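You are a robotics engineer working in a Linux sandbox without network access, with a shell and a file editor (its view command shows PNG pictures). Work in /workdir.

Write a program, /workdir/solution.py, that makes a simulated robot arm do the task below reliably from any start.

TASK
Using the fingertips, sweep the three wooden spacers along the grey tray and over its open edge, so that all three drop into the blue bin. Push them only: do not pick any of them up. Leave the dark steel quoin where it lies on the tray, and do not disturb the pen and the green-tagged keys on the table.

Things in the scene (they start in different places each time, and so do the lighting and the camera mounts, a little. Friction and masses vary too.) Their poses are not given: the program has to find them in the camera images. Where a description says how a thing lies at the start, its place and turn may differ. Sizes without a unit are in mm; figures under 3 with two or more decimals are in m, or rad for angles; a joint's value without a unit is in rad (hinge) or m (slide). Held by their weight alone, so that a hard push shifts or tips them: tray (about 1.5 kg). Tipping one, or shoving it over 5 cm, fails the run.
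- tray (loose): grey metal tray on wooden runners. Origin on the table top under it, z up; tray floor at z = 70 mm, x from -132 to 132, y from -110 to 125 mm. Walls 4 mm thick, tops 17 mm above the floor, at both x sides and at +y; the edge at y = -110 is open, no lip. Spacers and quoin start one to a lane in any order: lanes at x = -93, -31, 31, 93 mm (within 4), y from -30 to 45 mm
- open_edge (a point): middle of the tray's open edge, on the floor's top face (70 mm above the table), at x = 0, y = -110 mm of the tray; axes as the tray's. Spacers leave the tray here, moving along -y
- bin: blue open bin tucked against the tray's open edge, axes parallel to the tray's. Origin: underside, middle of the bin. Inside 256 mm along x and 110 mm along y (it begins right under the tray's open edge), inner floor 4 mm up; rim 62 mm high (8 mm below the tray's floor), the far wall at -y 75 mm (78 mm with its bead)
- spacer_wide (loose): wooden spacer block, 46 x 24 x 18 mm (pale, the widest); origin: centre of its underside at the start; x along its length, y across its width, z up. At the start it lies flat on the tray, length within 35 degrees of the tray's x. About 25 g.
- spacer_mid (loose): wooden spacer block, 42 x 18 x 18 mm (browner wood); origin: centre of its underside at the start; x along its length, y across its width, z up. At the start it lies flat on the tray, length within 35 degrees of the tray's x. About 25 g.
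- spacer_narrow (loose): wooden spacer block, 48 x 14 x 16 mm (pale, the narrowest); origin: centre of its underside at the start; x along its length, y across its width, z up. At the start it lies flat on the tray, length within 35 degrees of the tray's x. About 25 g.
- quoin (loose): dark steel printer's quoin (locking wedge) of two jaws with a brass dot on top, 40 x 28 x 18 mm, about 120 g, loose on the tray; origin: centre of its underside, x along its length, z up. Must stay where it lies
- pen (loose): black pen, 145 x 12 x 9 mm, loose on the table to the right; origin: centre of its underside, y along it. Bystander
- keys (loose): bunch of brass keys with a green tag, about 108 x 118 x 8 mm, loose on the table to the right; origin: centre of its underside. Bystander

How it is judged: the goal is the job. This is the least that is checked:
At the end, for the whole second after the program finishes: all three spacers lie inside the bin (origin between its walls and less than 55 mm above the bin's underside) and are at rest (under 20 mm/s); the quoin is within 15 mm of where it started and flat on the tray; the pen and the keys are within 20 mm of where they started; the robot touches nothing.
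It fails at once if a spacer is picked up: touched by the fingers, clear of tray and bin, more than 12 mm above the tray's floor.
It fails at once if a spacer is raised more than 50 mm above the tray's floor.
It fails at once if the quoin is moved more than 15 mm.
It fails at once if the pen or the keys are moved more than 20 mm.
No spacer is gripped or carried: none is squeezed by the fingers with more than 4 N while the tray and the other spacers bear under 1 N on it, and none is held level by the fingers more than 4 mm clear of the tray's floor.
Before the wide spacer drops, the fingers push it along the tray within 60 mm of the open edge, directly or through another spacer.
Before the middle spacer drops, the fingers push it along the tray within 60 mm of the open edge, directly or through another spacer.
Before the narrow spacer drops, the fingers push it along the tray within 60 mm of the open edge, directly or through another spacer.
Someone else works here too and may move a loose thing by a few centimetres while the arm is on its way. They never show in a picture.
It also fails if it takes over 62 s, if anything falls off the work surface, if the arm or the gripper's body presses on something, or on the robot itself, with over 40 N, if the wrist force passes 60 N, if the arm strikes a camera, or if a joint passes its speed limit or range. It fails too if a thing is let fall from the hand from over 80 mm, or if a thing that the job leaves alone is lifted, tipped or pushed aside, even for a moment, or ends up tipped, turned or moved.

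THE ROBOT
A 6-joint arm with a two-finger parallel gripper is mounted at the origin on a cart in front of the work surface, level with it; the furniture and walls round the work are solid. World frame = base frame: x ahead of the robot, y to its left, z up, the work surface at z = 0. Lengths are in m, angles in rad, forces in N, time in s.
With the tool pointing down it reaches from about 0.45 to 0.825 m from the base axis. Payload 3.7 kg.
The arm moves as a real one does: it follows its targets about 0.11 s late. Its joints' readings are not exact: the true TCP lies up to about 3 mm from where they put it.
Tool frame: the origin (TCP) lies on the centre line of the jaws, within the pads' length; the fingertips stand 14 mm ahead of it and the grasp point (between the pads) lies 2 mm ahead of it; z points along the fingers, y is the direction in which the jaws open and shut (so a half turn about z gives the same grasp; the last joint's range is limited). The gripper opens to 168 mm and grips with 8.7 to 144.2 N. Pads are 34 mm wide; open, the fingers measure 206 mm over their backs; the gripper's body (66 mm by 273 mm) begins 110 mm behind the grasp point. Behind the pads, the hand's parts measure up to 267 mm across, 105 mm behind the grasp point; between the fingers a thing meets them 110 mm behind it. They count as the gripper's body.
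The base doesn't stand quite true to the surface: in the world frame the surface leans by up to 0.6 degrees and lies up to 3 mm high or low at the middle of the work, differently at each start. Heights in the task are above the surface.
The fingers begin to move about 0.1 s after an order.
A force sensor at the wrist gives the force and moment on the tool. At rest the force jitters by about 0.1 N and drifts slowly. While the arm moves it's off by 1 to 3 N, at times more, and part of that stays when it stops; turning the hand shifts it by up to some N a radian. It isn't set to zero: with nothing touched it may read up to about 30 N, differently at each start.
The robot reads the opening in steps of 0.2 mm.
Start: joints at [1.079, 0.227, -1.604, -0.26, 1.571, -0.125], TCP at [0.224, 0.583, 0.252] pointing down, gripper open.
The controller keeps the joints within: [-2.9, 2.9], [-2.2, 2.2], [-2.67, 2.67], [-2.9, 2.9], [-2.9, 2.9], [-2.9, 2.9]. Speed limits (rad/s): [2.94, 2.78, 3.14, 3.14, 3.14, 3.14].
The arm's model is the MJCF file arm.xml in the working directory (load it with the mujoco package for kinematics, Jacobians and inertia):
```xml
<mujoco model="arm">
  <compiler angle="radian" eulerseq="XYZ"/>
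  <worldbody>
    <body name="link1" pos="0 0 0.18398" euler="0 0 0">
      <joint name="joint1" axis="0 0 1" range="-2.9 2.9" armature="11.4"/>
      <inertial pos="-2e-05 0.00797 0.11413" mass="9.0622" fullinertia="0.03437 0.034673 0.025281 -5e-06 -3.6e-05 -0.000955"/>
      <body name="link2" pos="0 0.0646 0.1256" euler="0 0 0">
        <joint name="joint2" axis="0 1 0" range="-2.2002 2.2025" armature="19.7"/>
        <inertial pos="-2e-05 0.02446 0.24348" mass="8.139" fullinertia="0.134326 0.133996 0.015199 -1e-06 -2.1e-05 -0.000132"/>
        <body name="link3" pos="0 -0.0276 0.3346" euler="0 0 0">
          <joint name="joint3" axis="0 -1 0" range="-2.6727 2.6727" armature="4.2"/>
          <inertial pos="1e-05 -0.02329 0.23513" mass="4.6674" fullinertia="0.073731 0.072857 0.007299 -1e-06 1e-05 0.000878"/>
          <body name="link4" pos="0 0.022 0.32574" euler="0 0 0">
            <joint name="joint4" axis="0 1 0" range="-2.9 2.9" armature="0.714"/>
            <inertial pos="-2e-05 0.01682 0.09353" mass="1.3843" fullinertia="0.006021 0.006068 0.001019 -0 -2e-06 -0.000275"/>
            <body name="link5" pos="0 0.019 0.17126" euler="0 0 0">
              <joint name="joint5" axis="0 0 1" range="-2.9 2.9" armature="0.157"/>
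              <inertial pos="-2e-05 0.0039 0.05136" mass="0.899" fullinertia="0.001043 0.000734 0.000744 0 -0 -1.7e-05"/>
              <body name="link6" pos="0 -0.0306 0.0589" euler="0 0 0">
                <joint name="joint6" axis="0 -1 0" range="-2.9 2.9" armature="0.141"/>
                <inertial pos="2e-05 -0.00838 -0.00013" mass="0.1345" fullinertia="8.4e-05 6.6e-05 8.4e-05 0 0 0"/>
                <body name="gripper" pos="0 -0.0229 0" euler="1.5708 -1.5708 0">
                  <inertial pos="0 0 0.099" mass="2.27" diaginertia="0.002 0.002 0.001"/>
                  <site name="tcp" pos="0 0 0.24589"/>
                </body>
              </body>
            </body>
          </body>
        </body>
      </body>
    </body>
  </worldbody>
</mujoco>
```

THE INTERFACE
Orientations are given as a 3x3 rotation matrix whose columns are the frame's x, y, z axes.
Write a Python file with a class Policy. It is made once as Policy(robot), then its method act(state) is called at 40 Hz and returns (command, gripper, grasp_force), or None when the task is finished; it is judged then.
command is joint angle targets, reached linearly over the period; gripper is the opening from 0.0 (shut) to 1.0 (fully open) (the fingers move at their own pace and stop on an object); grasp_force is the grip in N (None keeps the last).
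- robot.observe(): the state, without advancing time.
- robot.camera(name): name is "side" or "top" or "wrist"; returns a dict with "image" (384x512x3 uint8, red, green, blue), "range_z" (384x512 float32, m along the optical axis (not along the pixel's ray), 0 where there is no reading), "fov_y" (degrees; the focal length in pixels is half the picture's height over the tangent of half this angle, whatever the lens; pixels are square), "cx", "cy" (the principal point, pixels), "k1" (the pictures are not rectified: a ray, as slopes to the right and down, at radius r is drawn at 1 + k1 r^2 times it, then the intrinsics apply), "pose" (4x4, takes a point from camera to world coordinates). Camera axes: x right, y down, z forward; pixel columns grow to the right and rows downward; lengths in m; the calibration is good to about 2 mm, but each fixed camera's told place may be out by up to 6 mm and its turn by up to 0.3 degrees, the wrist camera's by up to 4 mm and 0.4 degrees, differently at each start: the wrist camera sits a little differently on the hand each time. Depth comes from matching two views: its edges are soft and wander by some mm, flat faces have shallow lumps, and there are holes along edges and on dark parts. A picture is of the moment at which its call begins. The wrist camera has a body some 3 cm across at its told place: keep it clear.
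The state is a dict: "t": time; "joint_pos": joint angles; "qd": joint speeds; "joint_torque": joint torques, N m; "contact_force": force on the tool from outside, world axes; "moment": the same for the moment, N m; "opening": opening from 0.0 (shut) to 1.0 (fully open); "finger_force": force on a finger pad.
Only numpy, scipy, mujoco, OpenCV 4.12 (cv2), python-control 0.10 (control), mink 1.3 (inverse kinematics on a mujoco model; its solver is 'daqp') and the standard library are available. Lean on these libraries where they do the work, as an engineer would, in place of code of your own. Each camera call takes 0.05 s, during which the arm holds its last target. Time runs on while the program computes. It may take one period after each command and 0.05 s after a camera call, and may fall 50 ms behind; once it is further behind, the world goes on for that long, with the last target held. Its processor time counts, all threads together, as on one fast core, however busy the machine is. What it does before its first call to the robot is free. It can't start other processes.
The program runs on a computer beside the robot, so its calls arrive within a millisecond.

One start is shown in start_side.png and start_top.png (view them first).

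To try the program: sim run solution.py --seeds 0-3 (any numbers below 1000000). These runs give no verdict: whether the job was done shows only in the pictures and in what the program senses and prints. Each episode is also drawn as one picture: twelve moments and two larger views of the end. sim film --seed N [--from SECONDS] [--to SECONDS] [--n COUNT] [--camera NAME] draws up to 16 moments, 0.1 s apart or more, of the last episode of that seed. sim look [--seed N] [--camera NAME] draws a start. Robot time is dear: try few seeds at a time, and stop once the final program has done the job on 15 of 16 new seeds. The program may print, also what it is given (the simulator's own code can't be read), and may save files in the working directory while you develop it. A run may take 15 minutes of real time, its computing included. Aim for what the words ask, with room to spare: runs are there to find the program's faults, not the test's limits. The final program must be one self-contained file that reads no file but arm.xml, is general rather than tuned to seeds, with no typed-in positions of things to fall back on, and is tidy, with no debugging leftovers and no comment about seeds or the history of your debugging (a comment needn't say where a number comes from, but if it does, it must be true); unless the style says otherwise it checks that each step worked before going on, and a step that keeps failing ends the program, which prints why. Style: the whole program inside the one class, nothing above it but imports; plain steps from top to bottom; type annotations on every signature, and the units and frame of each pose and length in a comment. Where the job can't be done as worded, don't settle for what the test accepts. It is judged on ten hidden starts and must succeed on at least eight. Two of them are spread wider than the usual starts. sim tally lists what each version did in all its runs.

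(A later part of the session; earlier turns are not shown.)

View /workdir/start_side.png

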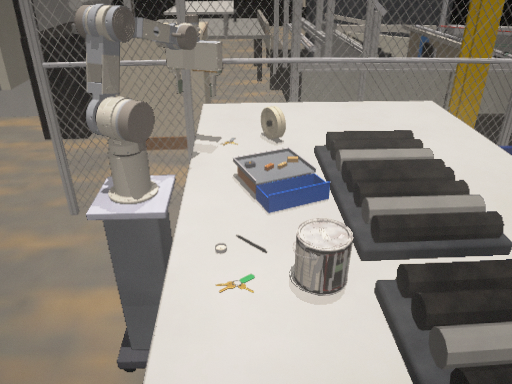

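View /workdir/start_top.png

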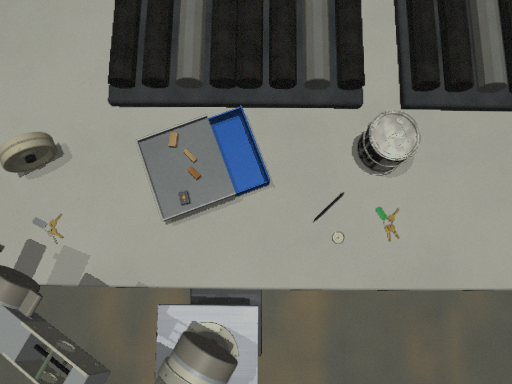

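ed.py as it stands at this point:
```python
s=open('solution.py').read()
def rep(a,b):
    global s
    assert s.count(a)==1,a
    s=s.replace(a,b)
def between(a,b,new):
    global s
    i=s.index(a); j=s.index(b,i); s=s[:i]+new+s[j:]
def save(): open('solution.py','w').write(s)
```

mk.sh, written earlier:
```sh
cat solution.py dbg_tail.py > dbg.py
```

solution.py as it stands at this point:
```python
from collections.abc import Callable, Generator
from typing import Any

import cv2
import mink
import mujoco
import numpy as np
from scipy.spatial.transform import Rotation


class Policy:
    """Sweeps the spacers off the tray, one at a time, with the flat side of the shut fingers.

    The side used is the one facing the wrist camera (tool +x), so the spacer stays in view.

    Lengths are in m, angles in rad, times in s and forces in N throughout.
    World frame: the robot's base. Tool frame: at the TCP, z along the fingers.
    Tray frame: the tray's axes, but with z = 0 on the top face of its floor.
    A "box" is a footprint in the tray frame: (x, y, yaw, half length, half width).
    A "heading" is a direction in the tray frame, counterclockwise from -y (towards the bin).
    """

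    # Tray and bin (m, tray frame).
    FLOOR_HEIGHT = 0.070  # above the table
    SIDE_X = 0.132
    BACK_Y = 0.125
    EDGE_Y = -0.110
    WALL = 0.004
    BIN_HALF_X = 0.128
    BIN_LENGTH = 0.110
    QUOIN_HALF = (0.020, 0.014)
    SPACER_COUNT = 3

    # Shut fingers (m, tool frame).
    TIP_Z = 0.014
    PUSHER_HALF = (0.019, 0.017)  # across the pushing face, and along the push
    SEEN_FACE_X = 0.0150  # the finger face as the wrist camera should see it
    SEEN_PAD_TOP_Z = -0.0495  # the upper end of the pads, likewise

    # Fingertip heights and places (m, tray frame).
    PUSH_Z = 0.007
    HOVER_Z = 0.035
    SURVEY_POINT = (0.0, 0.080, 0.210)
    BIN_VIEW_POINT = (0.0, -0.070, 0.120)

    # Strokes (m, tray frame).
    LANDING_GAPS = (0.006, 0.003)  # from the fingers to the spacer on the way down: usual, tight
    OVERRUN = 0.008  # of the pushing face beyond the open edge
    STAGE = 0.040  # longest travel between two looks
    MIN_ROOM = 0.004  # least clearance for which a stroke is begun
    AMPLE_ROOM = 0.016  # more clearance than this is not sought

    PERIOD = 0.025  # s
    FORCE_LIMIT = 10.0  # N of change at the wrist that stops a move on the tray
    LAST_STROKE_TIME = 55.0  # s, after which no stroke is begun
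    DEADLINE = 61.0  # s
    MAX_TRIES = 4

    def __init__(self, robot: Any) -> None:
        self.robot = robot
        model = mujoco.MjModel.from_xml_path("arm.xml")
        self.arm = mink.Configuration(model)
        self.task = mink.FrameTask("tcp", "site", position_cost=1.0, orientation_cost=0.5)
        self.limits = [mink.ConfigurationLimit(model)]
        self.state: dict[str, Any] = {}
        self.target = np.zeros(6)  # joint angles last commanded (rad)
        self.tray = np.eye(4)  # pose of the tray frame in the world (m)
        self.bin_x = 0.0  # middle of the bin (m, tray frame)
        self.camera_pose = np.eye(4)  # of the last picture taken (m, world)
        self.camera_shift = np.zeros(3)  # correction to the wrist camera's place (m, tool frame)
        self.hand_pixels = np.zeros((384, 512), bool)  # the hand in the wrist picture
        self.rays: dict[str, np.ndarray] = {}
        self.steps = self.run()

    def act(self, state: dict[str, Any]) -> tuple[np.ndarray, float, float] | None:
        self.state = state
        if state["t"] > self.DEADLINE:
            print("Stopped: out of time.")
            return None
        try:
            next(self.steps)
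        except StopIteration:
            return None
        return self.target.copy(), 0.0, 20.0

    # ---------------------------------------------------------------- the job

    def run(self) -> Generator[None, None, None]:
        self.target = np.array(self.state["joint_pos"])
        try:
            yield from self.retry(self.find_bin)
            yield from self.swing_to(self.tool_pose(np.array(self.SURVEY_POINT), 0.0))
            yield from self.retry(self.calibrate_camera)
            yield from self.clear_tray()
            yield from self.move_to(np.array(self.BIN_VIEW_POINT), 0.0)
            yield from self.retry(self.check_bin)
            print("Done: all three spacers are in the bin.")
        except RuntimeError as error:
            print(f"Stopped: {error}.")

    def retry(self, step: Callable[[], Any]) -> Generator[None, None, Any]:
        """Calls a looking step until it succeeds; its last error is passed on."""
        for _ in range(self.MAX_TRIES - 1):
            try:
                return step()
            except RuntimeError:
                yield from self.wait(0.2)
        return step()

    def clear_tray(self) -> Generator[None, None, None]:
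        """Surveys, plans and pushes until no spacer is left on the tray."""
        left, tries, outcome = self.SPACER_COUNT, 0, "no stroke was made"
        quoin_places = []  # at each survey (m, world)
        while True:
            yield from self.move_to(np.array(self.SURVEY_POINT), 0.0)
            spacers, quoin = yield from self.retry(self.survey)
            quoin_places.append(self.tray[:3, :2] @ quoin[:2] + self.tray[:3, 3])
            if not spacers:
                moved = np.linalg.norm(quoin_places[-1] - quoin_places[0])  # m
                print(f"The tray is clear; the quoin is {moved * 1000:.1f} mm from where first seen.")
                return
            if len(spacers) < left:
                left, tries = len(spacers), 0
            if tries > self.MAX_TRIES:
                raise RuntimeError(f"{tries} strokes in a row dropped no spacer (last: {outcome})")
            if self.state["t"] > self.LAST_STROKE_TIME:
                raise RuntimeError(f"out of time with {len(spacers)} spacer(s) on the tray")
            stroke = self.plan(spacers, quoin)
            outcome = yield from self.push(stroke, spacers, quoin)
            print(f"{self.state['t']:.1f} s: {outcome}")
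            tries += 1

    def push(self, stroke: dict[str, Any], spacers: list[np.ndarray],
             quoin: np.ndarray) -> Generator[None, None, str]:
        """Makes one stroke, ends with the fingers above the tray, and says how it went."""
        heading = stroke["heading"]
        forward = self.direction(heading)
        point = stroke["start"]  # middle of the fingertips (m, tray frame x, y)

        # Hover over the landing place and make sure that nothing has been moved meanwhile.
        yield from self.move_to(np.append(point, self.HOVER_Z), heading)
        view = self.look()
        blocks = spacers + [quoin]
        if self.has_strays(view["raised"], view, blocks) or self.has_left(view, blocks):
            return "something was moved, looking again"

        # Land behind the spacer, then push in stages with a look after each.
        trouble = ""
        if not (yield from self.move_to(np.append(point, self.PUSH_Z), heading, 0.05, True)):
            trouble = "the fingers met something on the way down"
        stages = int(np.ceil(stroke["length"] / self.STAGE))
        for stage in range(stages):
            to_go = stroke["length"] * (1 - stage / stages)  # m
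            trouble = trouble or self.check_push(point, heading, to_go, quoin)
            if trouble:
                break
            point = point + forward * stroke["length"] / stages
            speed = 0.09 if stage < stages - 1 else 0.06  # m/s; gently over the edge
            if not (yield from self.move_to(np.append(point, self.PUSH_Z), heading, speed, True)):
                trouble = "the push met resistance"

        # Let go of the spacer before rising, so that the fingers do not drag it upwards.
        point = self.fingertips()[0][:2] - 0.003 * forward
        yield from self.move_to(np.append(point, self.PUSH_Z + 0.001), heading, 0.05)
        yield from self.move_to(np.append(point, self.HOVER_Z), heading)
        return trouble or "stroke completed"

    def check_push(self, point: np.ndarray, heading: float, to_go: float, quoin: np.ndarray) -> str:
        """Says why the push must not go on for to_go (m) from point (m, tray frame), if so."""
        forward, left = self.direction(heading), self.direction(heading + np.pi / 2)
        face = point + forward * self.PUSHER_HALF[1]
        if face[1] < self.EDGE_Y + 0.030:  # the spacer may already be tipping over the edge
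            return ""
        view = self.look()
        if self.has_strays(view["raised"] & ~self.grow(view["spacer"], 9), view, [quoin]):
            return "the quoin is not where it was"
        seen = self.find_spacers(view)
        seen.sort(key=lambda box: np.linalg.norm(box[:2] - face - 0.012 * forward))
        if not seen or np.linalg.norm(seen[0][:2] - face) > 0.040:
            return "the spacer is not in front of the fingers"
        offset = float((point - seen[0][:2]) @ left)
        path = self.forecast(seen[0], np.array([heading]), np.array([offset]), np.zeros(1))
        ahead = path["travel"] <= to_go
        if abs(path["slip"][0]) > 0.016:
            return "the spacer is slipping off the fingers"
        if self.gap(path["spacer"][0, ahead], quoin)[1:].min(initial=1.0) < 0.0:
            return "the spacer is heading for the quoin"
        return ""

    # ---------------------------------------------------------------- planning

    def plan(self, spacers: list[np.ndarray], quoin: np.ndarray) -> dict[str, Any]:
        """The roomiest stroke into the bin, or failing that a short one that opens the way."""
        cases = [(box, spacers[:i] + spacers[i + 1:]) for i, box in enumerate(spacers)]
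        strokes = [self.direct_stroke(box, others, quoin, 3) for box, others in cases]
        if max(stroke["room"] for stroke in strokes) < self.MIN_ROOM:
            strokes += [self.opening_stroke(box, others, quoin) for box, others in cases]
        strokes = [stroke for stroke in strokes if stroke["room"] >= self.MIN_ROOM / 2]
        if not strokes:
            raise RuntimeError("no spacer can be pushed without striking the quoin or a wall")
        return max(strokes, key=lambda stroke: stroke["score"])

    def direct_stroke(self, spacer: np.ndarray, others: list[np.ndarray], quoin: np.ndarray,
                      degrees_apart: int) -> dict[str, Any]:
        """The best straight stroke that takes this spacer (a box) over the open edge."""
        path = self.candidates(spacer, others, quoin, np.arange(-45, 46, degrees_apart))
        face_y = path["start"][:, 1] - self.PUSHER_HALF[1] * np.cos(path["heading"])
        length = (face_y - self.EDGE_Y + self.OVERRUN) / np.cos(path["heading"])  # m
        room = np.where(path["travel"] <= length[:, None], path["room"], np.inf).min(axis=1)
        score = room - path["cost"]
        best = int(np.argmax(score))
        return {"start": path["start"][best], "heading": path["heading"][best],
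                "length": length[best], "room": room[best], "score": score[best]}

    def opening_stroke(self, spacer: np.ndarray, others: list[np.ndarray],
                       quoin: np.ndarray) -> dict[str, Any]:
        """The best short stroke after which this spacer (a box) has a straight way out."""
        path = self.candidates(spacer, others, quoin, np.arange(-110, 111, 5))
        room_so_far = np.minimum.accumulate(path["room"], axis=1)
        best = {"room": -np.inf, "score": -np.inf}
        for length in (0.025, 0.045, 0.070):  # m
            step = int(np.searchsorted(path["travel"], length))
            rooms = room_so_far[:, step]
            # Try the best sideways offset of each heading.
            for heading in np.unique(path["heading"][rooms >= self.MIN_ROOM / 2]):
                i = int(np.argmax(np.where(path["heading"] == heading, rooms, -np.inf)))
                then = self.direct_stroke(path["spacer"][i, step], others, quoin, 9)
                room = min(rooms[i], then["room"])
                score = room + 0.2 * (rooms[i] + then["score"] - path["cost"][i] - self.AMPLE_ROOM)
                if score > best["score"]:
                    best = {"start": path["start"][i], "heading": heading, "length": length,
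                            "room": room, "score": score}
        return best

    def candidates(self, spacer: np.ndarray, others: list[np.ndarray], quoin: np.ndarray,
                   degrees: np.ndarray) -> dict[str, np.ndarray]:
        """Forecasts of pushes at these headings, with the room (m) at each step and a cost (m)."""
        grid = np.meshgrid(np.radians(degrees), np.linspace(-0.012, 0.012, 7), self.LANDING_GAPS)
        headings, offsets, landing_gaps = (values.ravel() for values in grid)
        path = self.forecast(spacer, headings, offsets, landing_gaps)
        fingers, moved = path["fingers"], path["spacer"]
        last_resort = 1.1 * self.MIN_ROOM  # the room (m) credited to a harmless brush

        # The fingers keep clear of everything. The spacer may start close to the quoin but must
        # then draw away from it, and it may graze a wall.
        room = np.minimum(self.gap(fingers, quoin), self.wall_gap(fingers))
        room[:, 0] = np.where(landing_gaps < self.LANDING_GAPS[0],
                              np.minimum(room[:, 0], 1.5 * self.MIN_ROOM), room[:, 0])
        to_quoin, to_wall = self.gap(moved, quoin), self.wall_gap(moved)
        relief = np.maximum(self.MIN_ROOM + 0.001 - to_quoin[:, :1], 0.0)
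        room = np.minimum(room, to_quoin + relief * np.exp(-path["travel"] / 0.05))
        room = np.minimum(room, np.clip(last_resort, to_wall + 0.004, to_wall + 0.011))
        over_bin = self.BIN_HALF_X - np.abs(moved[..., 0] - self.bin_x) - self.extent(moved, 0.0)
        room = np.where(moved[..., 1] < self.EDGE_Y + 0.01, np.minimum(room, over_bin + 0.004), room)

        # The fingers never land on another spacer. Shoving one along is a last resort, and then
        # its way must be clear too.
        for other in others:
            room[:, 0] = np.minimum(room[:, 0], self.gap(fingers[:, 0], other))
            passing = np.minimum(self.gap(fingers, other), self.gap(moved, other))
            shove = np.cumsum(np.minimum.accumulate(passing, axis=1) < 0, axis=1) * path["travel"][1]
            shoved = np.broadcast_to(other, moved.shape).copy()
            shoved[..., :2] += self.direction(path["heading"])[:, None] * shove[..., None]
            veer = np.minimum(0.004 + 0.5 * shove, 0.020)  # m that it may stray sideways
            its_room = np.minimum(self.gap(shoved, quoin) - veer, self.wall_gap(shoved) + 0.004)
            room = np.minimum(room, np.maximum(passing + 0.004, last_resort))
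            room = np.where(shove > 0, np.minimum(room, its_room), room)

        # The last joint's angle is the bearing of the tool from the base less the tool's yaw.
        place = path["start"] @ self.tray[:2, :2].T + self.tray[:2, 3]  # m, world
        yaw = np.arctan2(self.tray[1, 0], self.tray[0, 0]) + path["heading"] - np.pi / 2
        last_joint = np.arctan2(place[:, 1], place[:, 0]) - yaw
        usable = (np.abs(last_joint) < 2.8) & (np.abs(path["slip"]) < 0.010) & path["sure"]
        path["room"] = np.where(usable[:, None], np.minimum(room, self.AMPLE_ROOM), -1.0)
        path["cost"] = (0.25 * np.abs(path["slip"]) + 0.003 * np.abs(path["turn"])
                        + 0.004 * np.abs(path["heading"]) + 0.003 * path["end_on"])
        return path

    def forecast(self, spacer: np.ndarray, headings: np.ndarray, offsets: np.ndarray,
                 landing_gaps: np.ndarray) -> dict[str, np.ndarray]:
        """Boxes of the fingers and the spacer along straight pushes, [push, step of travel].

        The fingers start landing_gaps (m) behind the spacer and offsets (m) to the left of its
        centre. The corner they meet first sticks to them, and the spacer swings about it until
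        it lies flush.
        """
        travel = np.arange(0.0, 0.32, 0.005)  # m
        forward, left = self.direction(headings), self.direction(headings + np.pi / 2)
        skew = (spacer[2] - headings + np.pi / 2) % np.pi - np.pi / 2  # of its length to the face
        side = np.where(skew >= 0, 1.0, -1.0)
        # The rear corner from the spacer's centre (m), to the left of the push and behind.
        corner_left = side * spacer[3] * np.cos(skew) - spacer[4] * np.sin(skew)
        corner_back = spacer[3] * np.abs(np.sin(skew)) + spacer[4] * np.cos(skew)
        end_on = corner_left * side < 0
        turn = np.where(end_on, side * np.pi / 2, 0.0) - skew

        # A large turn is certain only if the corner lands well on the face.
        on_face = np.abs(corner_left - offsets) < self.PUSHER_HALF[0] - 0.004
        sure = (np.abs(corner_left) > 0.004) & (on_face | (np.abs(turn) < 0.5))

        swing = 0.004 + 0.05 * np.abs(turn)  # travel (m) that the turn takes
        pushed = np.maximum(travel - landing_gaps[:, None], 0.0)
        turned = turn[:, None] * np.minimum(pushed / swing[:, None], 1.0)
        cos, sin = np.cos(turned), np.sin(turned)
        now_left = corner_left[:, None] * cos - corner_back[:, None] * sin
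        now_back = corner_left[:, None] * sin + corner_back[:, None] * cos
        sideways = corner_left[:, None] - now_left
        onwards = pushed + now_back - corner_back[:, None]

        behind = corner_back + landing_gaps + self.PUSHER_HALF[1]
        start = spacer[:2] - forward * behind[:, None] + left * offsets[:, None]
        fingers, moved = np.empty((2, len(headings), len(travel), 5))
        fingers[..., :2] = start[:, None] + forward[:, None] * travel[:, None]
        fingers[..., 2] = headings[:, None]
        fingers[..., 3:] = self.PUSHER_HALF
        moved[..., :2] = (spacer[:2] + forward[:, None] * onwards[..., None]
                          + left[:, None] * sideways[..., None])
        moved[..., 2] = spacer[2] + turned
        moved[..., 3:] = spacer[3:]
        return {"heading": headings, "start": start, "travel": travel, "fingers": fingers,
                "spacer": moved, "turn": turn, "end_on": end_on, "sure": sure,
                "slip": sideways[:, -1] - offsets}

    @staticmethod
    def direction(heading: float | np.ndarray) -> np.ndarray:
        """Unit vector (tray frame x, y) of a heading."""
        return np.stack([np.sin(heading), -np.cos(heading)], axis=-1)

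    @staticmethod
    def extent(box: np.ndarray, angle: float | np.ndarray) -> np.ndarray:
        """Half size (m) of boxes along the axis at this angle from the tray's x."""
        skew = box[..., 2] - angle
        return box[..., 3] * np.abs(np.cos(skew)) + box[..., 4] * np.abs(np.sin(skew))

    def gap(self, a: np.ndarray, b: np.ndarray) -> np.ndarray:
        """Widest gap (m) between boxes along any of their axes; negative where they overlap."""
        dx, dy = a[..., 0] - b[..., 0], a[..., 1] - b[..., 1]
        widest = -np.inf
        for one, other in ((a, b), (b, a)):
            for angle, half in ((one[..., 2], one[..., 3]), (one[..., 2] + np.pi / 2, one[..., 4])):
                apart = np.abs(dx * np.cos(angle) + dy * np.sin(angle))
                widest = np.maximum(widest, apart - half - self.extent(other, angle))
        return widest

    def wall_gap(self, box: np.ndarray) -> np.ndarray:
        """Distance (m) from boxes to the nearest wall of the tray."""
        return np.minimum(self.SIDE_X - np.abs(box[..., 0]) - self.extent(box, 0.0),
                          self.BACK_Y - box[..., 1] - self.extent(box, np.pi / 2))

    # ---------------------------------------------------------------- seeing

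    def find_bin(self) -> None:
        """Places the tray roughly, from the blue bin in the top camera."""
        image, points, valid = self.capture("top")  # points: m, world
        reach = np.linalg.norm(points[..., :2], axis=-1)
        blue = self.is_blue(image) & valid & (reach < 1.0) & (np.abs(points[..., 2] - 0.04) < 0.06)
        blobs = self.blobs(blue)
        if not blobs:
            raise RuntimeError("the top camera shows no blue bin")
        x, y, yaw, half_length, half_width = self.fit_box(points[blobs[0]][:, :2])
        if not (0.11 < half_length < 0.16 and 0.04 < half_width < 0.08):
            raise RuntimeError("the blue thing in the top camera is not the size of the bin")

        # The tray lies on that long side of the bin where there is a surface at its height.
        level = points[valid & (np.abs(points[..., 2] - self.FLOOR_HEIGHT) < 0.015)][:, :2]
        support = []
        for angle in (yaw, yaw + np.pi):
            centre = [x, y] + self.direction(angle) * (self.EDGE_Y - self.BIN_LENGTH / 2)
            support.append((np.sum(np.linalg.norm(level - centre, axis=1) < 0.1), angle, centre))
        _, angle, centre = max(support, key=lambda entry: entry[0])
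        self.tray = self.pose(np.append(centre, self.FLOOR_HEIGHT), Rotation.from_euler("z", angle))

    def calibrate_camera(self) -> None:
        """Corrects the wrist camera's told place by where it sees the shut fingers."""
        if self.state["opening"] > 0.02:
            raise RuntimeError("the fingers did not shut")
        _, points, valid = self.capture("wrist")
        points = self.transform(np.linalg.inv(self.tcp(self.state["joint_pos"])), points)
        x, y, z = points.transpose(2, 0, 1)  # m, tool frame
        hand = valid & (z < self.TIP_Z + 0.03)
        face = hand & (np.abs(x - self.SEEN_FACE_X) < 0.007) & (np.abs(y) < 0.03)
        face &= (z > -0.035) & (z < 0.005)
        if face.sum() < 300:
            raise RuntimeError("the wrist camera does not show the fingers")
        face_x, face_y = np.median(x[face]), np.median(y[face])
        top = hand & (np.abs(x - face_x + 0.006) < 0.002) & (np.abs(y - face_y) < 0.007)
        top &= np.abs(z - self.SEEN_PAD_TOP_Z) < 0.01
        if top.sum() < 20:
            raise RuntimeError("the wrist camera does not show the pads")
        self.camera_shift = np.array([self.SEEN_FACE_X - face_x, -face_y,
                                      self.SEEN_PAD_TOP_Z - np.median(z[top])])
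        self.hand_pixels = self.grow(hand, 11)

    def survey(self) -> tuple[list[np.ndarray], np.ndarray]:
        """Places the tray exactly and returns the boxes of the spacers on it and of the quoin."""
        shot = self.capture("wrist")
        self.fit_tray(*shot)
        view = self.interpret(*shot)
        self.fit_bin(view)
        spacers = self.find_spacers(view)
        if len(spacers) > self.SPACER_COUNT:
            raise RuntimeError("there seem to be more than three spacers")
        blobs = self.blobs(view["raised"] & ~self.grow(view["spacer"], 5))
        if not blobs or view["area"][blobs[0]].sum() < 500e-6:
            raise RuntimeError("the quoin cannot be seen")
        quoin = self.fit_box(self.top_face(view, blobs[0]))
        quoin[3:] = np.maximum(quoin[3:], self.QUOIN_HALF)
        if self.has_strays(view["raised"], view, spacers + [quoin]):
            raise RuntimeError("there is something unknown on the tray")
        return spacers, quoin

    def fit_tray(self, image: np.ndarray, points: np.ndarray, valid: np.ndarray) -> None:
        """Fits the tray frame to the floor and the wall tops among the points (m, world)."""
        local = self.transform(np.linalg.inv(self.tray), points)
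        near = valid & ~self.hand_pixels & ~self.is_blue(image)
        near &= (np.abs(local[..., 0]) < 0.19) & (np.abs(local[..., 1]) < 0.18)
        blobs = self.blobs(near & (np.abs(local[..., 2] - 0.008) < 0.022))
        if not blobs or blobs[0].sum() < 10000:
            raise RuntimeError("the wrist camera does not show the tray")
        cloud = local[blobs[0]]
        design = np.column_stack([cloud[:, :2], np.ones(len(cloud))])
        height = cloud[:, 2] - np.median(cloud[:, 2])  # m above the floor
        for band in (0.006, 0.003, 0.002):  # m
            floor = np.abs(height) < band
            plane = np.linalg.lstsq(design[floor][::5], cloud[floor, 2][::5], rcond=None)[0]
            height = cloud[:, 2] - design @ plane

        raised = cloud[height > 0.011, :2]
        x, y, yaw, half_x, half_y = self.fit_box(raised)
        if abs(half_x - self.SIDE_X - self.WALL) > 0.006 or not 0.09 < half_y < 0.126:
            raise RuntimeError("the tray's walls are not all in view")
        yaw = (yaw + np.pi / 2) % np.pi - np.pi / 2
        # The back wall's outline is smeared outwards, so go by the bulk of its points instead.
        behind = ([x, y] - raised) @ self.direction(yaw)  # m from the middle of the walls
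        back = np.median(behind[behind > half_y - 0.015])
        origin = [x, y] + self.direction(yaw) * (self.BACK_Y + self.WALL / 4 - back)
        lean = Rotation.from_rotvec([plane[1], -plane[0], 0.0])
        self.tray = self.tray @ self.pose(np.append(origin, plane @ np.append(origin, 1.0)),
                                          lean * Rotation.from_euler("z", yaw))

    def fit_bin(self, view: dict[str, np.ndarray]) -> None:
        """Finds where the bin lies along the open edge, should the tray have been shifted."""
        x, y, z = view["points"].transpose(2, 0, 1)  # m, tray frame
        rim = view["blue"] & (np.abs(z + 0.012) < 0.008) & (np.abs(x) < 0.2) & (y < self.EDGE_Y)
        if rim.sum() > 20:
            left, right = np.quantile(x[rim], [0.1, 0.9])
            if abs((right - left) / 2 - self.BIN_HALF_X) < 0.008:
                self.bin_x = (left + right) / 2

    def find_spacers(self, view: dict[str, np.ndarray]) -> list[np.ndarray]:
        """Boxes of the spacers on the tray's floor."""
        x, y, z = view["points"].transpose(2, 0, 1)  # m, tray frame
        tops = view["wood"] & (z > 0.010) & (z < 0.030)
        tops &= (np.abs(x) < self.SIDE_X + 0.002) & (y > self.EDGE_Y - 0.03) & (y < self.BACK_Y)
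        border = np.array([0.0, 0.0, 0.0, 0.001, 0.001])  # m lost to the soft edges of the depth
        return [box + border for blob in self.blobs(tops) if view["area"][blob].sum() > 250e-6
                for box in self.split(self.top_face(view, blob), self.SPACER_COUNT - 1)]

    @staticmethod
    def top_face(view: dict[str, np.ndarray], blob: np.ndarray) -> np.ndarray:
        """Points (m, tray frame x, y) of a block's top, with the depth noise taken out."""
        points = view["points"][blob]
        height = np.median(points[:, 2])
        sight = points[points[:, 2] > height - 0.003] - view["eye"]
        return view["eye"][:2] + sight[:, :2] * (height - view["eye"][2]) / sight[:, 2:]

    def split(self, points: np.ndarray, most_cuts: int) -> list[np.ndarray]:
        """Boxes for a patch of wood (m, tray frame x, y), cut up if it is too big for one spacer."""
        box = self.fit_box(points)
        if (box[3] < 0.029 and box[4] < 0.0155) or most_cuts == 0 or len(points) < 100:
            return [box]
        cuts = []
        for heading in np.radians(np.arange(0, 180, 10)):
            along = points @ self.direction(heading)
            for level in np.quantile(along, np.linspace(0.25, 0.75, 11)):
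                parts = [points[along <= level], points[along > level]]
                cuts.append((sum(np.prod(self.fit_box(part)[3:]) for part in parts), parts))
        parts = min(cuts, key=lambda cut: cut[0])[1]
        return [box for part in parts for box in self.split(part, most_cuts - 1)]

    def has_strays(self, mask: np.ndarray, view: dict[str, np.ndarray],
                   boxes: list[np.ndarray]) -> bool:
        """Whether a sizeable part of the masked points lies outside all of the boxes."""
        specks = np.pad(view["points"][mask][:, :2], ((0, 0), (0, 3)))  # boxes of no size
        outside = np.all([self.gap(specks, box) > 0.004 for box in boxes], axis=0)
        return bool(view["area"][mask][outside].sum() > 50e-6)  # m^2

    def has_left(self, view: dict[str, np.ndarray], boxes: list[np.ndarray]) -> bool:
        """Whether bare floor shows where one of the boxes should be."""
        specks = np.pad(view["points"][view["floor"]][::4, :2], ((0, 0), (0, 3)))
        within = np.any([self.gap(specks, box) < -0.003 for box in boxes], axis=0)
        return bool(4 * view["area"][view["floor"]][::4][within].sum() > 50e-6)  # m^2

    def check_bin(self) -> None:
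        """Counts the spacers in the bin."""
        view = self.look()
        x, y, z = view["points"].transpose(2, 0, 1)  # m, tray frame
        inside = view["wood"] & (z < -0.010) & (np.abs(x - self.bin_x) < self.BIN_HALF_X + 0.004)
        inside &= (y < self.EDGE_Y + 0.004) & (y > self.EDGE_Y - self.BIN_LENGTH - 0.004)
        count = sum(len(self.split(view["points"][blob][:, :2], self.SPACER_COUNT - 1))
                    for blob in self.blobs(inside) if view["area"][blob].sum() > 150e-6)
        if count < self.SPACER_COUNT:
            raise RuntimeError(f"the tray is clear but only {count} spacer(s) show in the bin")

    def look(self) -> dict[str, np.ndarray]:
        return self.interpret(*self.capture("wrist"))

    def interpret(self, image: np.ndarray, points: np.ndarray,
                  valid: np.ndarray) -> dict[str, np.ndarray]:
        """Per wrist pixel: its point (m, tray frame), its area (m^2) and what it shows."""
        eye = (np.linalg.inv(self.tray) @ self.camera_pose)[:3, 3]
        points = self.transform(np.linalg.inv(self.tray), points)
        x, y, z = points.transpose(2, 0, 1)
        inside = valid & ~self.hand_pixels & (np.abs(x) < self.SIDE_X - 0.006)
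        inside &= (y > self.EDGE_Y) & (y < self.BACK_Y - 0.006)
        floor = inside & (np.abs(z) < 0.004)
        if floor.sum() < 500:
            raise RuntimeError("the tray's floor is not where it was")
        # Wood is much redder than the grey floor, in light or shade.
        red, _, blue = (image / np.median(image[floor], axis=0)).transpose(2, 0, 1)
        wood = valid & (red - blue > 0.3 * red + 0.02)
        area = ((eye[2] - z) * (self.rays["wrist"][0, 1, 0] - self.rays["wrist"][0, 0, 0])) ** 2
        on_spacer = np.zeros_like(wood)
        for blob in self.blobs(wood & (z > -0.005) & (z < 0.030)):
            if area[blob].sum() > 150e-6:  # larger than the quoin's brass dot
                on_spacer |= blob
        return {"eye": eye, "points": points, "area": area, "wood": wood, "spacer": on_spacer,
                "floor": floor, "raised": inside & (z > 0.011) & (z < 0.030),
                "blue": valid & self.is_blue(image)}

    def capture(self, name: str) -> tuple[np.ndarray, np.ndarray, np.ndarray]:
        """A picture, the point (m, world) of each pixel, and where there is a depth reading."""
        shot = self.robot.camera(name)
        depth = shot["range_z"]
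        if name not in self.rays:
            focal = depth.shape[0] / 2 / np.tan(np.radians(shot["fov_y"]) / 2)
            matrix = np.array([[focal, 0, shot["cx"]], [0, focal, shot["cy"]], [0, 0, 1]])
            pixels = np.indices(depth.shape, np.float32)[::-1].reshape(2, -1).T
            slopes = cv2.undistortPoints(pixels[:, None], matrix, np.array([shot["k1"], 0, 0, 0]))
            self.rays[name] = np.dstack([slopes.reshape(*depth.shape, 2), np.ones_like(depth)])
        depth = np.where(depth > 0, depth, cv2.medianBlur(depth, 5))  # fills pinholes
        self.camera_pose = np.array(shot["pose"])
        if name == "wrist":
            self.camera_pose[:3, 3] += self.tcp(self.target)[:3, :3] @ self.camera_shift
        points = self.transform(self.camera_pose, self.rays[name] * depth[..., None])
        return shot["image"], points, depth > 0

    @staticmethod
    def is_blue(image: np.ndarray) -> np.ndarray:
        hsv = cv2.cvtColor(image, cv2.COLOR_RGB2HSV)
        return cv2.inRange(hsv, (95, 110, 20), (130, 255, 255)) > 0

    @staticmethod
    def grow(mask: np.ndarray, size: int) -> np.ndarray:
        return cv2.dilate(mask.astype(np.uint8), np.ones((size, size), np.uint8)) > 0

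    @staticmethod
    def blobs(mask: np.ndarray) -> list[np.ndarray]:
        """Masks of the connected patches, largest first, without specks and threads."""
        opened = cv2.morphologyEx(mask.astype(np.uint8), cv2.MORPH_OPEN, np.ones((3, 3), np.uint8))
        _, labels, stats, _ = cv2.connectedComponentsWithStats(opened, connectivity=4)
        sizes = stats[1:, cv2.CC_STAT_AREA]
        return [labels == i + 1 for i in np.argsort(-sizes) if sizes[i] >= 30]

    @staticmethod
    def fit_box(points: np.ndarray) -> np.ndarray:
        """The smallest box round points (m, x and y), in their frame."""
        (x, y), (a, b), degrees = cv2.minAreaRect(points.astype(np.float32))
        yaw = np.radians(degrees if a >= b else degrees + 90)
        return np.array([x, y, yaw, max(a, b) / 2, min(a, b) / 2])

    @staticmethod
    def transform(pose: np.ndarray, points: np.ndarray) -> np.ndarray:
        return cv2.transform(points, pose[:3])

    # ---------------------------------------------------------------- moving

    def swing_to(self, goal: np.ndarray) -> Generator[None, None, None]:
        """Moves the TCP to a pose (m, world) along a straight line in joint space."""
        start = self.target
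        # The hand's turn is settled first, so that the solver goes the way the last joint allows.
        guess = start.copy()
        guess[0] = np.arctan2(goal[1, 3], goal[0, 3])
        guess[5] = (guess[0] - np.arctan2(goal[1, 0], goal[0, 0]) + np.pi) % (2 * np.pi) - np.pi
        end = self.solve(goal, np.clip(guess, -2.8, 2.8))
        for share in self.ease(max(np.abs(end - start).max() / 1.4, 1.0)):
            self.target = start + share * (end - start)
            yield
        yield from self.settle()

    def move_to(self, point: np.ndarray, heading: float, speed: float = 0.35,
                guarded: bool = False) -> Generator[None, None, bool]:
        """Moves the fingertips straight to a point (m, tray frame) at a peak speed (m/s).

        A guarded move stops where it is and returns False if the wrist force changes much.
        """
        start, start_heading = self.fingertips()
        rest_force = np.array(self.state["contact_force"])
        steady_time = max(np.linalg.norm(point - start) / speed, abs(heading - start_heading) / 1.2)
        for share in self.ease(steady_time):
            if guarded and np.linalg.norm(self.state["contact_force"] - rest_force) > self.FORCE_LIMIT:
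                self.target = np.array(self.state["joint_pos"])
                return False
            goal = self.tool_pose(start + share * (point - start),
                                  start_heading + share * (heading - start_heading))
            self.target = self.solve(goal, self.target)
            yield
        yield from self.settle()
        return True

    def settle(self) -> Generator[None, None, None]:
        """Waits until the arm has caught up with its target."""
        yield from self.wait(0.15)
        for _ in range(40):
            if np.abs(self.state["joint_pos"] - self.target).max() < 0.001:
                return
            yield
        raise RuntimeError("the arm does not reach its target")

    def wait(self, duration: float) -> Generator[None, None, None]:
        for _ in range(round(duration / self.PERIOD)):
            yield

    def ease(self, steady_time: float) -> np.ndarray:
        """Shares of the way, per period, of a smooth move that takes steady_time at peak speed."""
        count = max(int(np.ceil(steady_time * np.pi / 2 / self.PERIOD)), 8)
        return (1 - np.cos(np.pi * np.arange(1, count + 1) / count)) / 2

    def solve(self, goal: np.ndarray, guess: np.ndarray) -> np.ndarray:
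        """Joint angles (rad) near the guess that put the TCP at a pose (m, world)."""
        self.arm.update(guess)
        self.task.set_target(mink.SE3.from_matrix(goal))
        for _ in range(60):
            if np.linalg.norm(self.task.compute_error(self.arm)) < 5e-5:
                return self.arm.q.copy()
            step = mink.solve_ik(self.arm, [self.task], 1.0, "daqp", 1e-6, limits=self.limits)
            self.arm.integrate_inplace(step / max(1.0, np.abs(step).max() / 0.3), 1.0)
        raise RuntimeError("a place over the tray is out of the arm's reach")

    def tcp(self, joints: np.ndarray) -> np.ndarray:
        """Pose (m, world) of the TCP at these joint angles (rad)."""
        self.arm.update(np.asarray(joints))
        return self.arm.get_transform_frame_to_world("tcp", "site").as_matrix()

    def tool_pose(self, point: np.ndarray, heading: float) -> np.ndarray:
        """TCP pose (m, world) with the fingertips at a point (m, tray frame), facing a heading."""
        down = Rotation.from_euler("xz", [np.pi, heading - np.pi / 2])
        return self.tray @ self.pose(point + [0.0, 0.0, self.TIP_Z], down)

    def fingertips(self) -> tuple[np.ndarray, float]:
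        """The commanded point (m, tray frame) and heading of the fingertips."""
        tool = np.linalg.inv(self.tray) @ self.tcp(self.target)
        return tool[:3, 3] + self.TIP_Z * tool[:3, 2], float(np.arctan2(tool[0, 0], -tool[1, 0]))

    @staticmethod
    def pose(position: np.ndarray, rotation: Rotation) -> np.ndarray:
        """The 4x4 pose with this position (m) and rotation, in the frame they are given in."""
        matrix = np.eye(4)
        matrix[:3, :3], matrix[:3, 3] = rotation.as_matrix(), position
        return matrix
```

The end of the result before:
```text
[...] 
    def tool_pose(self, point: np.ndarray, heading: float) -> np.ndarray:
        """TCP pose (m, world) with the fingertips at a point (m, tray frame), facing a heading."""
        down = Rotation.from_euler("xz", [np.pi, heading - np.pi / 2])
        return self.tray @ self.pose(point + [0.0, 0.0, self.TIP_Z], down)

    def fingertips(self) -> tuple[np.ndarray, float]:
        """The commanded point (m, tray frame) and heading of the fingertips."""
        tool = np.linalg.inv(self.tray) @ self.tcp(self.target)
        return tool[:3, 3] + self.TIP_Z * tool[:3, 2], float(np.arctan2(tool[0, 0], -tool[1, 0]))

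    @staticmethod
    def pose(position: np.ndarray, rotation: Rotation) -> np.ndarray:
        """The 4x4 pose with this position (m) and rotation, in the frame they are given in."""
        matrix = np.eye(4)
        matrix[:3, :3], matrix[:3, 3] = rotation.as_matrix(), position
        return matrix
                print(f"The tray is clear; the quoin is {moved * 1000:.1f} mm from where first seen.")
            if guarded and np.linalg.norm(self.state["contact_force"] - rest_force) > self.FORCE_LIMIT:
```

```bash
cd /workdir; python - <<'E'
from ed import *
rep("0.3 * red + 0.02","0.26 * red + 0.02")
rep("# least clearance for which a stroke is begun","# with less clearance a detour is sought; under half of it, no stroke")
rep('''                print(f"The tray is clear; the quoin is {moved * 1000:.1f} mm from where first seen.")''','''                print(f"Tray clear; the quoin is {moved * 1000:.1f} mm from where first seen.")''')
rep('''            if guarded and np.linalg.norm(self.state["contact_force"] - rest_force) > self.FORCE_LIMIT:''','''            force = np.linalg.norm(self.state["contact_force"] - rest_force)
            if guarded and force > self.FORCE_LIMIT:''')
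rep('''        """Makes one stroke, ends with the fingers above the tray, and says how it went."""''','''        """Makes one stroke, ends with the fingers above the tray, and says how it went.

        The stroke gives its "start" (m, tray frame x, y), "heading" (rad) and "length" (m).
        """''')
save()
E
sim run solution.py --seeds 100-107
```

```text
seed 100: ran (31.2 s, 0.38 s of it while the program computed)
  peaks (forces smoothed over 0.04 s; joint_speed as a share of its limit): {'wrist_N': 4.54, 'joint_speed': 0.44}
  printed:
    10.1 s: stroke completed
    18.8 s: stroke completed
    27.2 s: stroke completed
    Tray clear; the quoin is 1.0 mm from where first seen.
    Done: all three spacers are in the bin.
seed 101: ran (30.46 s, 0.38 s of it while the program computed)
  peaks (forces smoothed over 0.04 s; joint_speed as a share of its limit): {'wrist_N': 4.49, 'joint_speed': 0.44}
  printed:
    10.7 s: stroke completed
    19.0 s: stroke completed
    26.5 s: stroke completed
    Tray clear; the quoin is 0.7 mm from where first seen.
    Done: all three spacers are in the bin.
seed 102: ran (31.29 s, 0.37 s of it while the program computed)
  peaks (forces smoothed over 0.04 s; joint_speed as a share of its limit): {'wrist_N': 4.76, 'joint_speed': 0.44}
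  printed:
    10.1 s: stroke completed
    18.4 s: stroke completed
    27.3 s: stroke completed
    Tray clear; the quoin is 0.3 mm from where first seen.
    Done: all three spacers are in the bin.
seed 103: ran (32.08 s, 0.13 s of it while the program computed)
  peaks (forces smoothed over 0.04 s; joint_speed as a share of its limit): {'wrist_N': 4.37, 'joint_speed': 0.41}
  printed:
    9.1 s: stroke completed
    18.2 s: stroke completed
    27.8 s: stroke completed
    Tray clear; the quoin is 0.7 mm from where first seen.
    Done: all three spacers are in the bin.
seed 104: ran (32.92 s, 0.07 s of it while the program computed)
  peaks (forces smoothed over 0.04 s; joint_speed as a share of its limit): {'wrist_N': 4.6, 'joint_speed': 0.44}
  printed:
    10.9 s: stroke completed
    19.3 s: stroke completed
    28.9 s: stroke completed
    Tray clear; the quoin is 0.2 mm from where first seen.
    Done: all three spacers are in the bin.
seed 105: ran (30.55 s, 0.2 s of it while the program computed)
  peaks (forces smoothed over 0.04 s; joint_speed as a share of its limit): {'wrist_N': 4.4, 'joint_speed': 0.44}
  printed:
    10.0 s: stroke completed
    18.4 s: stroke completed
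    26.6 s: stroke completed
    Tray clear; the quoin is 0.2 mm from where first seen.
    Done: all three spacers are in the bin.
seed 106: ran (30.92 s, 0.24 s of it while the program computed)
  peaks (forces smoothed over 0.04 s; joint_speed as a share of its limit): {'wrist_N': 4.49, 'joint_speed': 0.44}
  printed:
    9.4 s: stroke completed
    18.1 s: stroke completed
    26.6 s: stroke completed
    Tray clear; the quoin is 0.6 mm from where first seen.
    Done: all three spacers are in the bin.
seed 107: ran (29.93 s, 0.28 s of it while the program computed)
  peaks (forces smoothed over 0.04 s; joint_speed as a share of its limit): {'wrist_N': 4.51, 'joint_speed': 0.44}
  printed:
    9.0 s: stroke completed
    17.4 s: stroke completed
    25.6 s: stroke completed
    Tray clear; the quoin is 0.4 mm from where first seen.
    Done: all three spacers are in the bin.
seed 100 drawn, picture: /workdir/pics/film_20_100.png
seed 101 drawn, picture: /workdir/pics/film_20_101.png
seed 102 drawn, picture: /workdir/pics/film_20_102.png
seed 103 drawn, picture: /workdir/pics/film_20_103.png
seed 104 drawn, picture: /workdir/pics/film_20_104.png
seed 105 drawn, picture: /workdir/pics/film_20_105.png
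seed 106 drawn, picture: /workdir/pics/film_20_106.png
seed 107 drawn, picture: /workdir/pics/film_20_107.png
8 run
```

```bash
cd /workdir; sim run solution.py --seeds 108-115 | grep -v drawn; python -c "
import cv2,numpy as np,glob
a=[cv2.resize(cv2.imread(glob.glob(f'pics/film_*_{s}.png')[0])[675:],(800,300)) for s in range(100,116)]
for k in (0,1): cv2.imwrite(f'e{k}.png',np.vstack([np.hstack(a[8*k+2*i:8*k+2*i+2]) for i in range(4)]))"; sim tally solution.py
```

View /workdir/e0.png

View /workdir/e1.png

```text
seed 108: ran (31.12 s, 0.24 s of it while the program computed)
  peaks (forces smoothed over 0.04 s; joint_speed as a share of its limit): {'wrist_N': 4.41, 'joint_speed': 0.44}
  printed:
    9.8 s: stroke completed
    17.5 s: stroke completed
    26.6 s: stroke completed
    Tray clear; the quoin is 0.7 mm from where first seen.
    Done: all three spacers are in the bin.
seed 109: ran (31.33 s, 0.26 s of it while the program computed)
  peaks (forces smoothed over 0.04 s; joint_speed as a share of its limit): {'wrist_N': 4.66, 'joint_speed': 0.44}
  printed:
    9.8 s: stroke completed
    17.6 s: stroke completed
    26.8 s: stroke completed
    Tray clear; the quoin is 0.1 mm from where first seen.
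    Done: all three spacers are in the bin.
seed 110: ran (33.51 s, 0.18 s of it while the program computed)
  peaks (forces smoothed over 0.04 s; joint_speed as a share of its limit): {'wrist_N': 4.52, 'joint_speed': 0.44}
  printed:
    10.3 s: stroke completed
    19.5 s: stroke completed
    29.5 s: stroke completed
    Tray clear; the quoin is 0.6 mm from where first seen.
    Done: all three spacers are in the bin.
seed 111: ran (30.22 s, 0.17 s of it while the program computed)
  peaks (forces smoothed over 0.04 s; joint_speed as a share of its limit): {'wrist_N': 4.51, 'joint_speed': 0.44}
  printed:
    8.8 s: stroke completed
    17.1 s: stroke completed
    25.8 s: stroke completed
    Tray clear; the quoin is 0.5 mm from where first seen.
    Done: all three spacers are in the bin.
seed 112: ran (33.27 s, 0.07 s of it while the program computed)
  peaks (forces smoothed over 0.04 s; joint_speed as a share of its limit): {'wrist_N': 4.74, 'joint_speed': 0.44}
  printed:
    10.6 s: stroke completed
    20.1 s: stroke completed
    29.3 s: stroke completed
    Tray clear; the quoin is 0.2 mm from where first seen.
    Done: all three spacers are in the bin.
seed 113: ran (33.67 s, 0.07 s of it while the program computed)
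  peaks (forces smoothed over 0.04 s; joint_speed as a share of its limit): {'wrist_N': 4.34, 'joint_speed': 0.44}
  printed:
    10.6 s: stroke completed
    20.1 s: stroke completed
    29.4 s: stroke completed
    Tray clear; the quoin is 0.7 mm from where first seen.
    Done: all three spacers are in the bin.
seed 114: ran (31.04 s, 0.07 s of it while the program computed)
  peaks (forces smoothed over 0.04 s; joint_speed as a share of its limit): {'wrist_N': 4.38, 'joint_speed': 0.43}
  printed:
    9.1 s: stroke completed
    18.0 s: stroke completed
    27.0 s: stroke completed
    Tray clear; the quoin is 0.6 mm from where first seen.
    Done: all three spacers are in the bin.
seed 115: ran (30.42 s, 0.1 s of it while the program computed)
  peaks (forces smoothed over 0.04 s; joint_speed as a share of its limit): {'wrist_N': 4.52, 'joint_speed': 0.44}
  printed:
    8.6 s: stroke completed
    17.9 s: stroke completed
    26.4 s: stroke completed
    Tray clear; the quoin is 0.5 mm from where first seen.
    Done: all three spacers are in the bin.
8 run
version 1, probe.py: 1 runs, on seeds 1; peak wrist force 2 N, highest fall 0 mm, largest shift of a thing to be left alone 0 mm
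version 2, dbg.py: 3 runs, on seeds 1-3; peak wrist force 5 N, highest fall 31 mm, largest shift of a thing to be left alone 0 mm
version 3, dbg.py: 4 runs, on seeds 2-5; peak wrist force 5 N, highest fall 40 mm, largest shift of a thing to be left alone 0 mm
version 4, t1.py: 1 runs, on seeds 4; peak wrist force 28 N, highest fall 0 mm, largest shift of a thing to be left alone 2 mm
version 5, t2.py: 3 runs, on seeds 1,3,6; peak wrist force 4 N, highest fall 42 mm, largest shift of a thing to be left alone 0 mm
version 6, solution.py as it stands: 16 runs, on seeds 100-115; peak wrist force 5 N, highest fall 42 mm, largest shift of a thing to be left alone 0 mm
```

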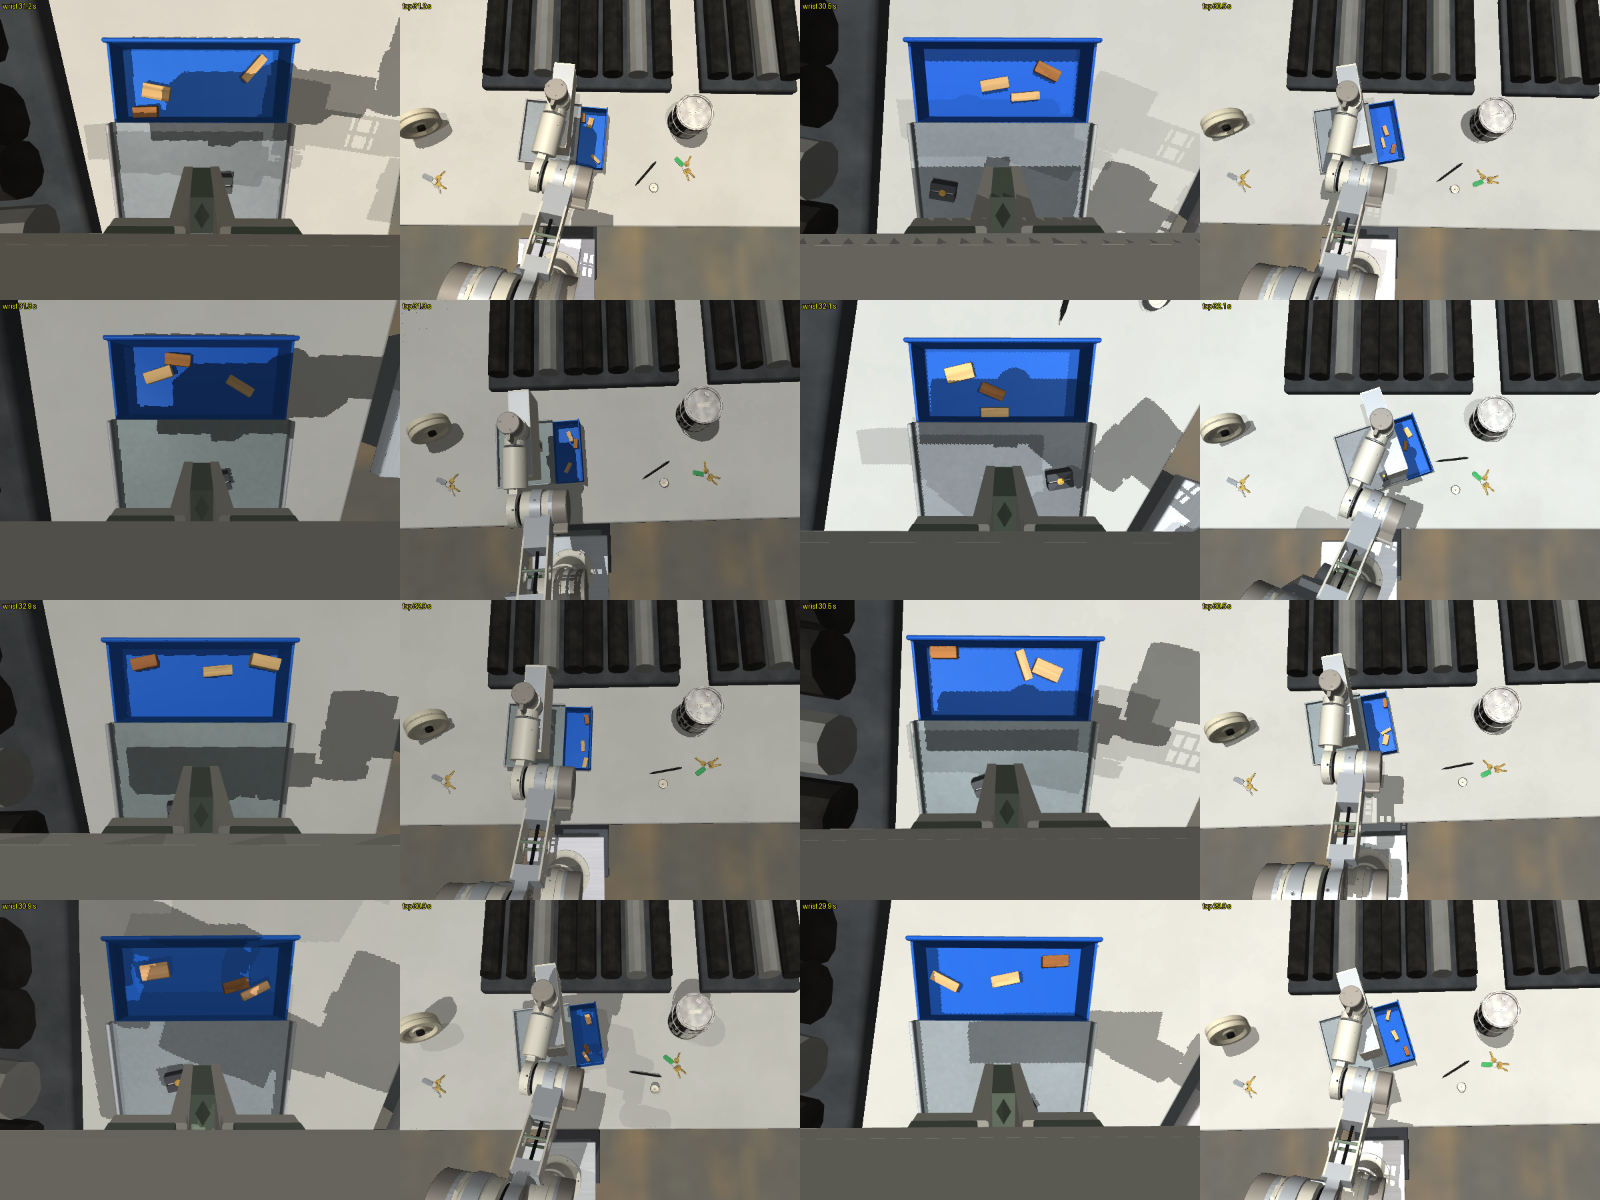

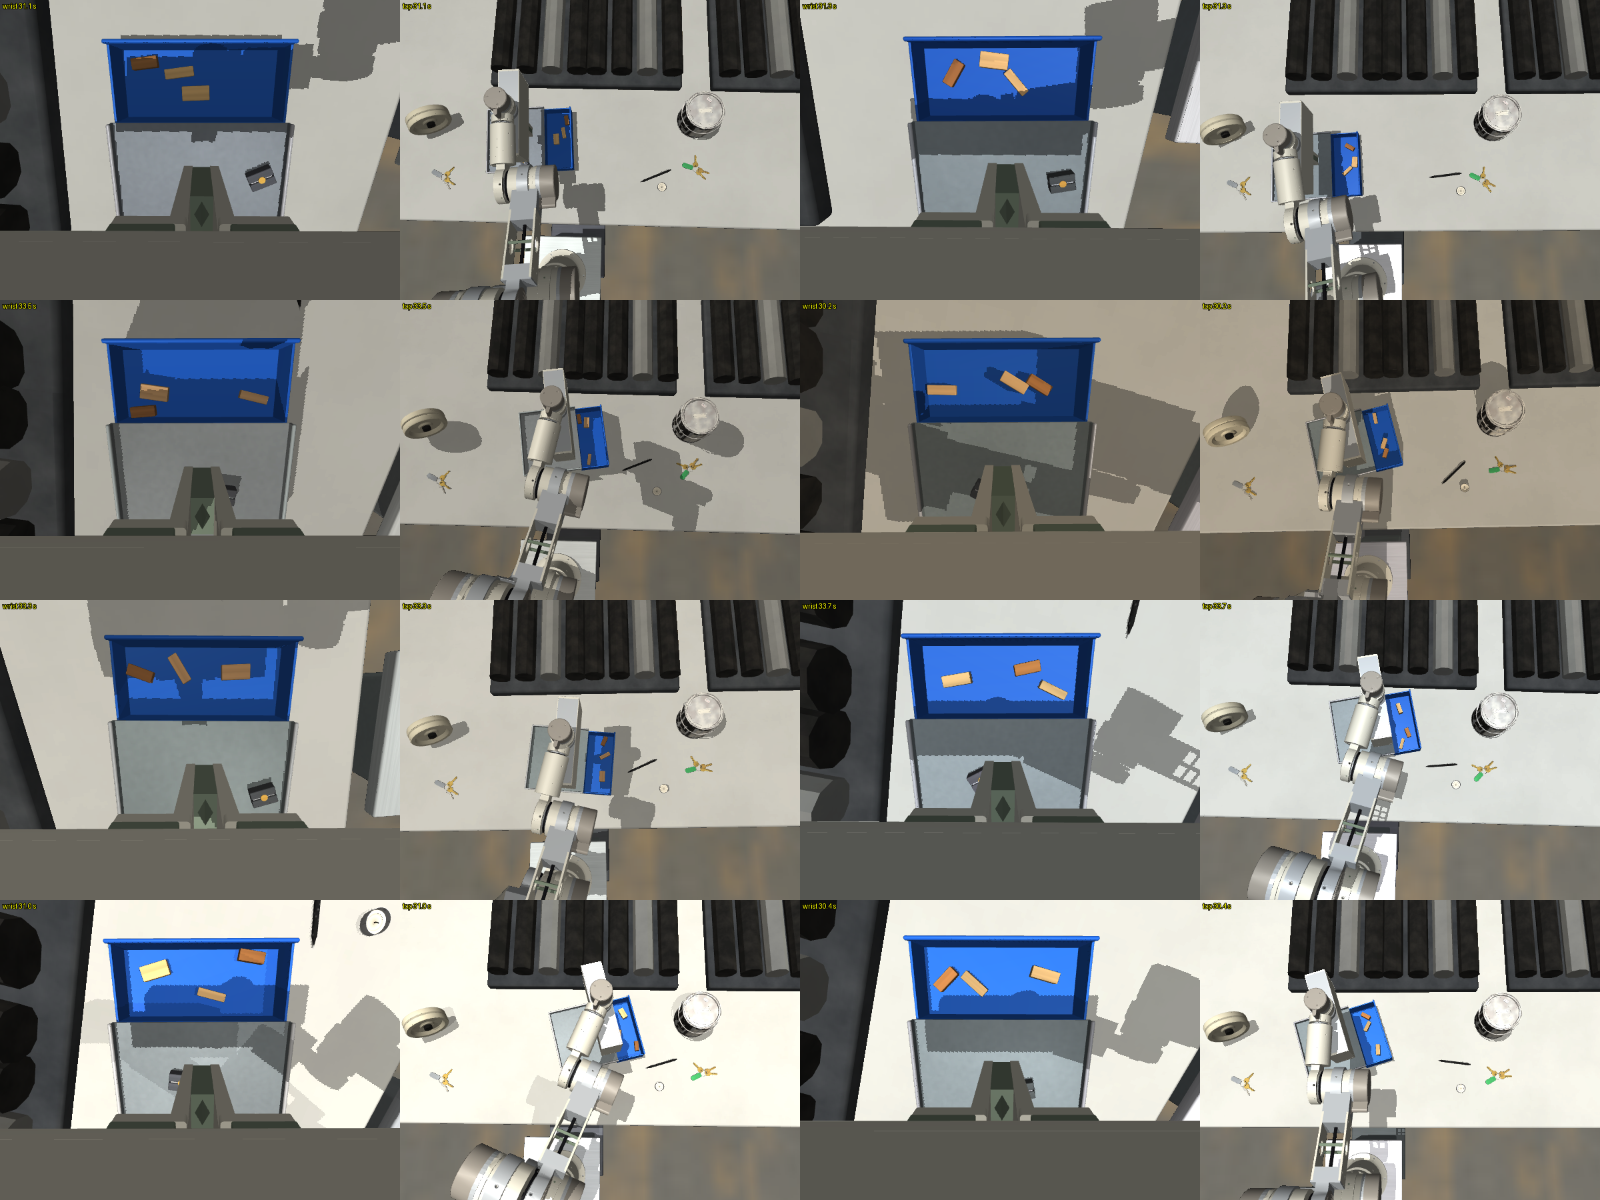

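```bash
cd /workdir; rm -rf d __pycache__ an.py dbg.py dbg_tail.py ed.py mg.py mk.sh off.py probe.py re_.py s0 s1 stress.py t1.py t2.py viz.py yb.py m.png m2.png e0.png e1.png; ls; sim tally solution.py | tail -1
```

```text
arm.xml
pics
solution.py
start_side.png
start_top.png
version 6, solution.py as it stands: 16 runs, on seeds 100-115; peak wrist force 5 N, highest fall 42 mm, largest shift of a thing to be left alone 0 mm
```

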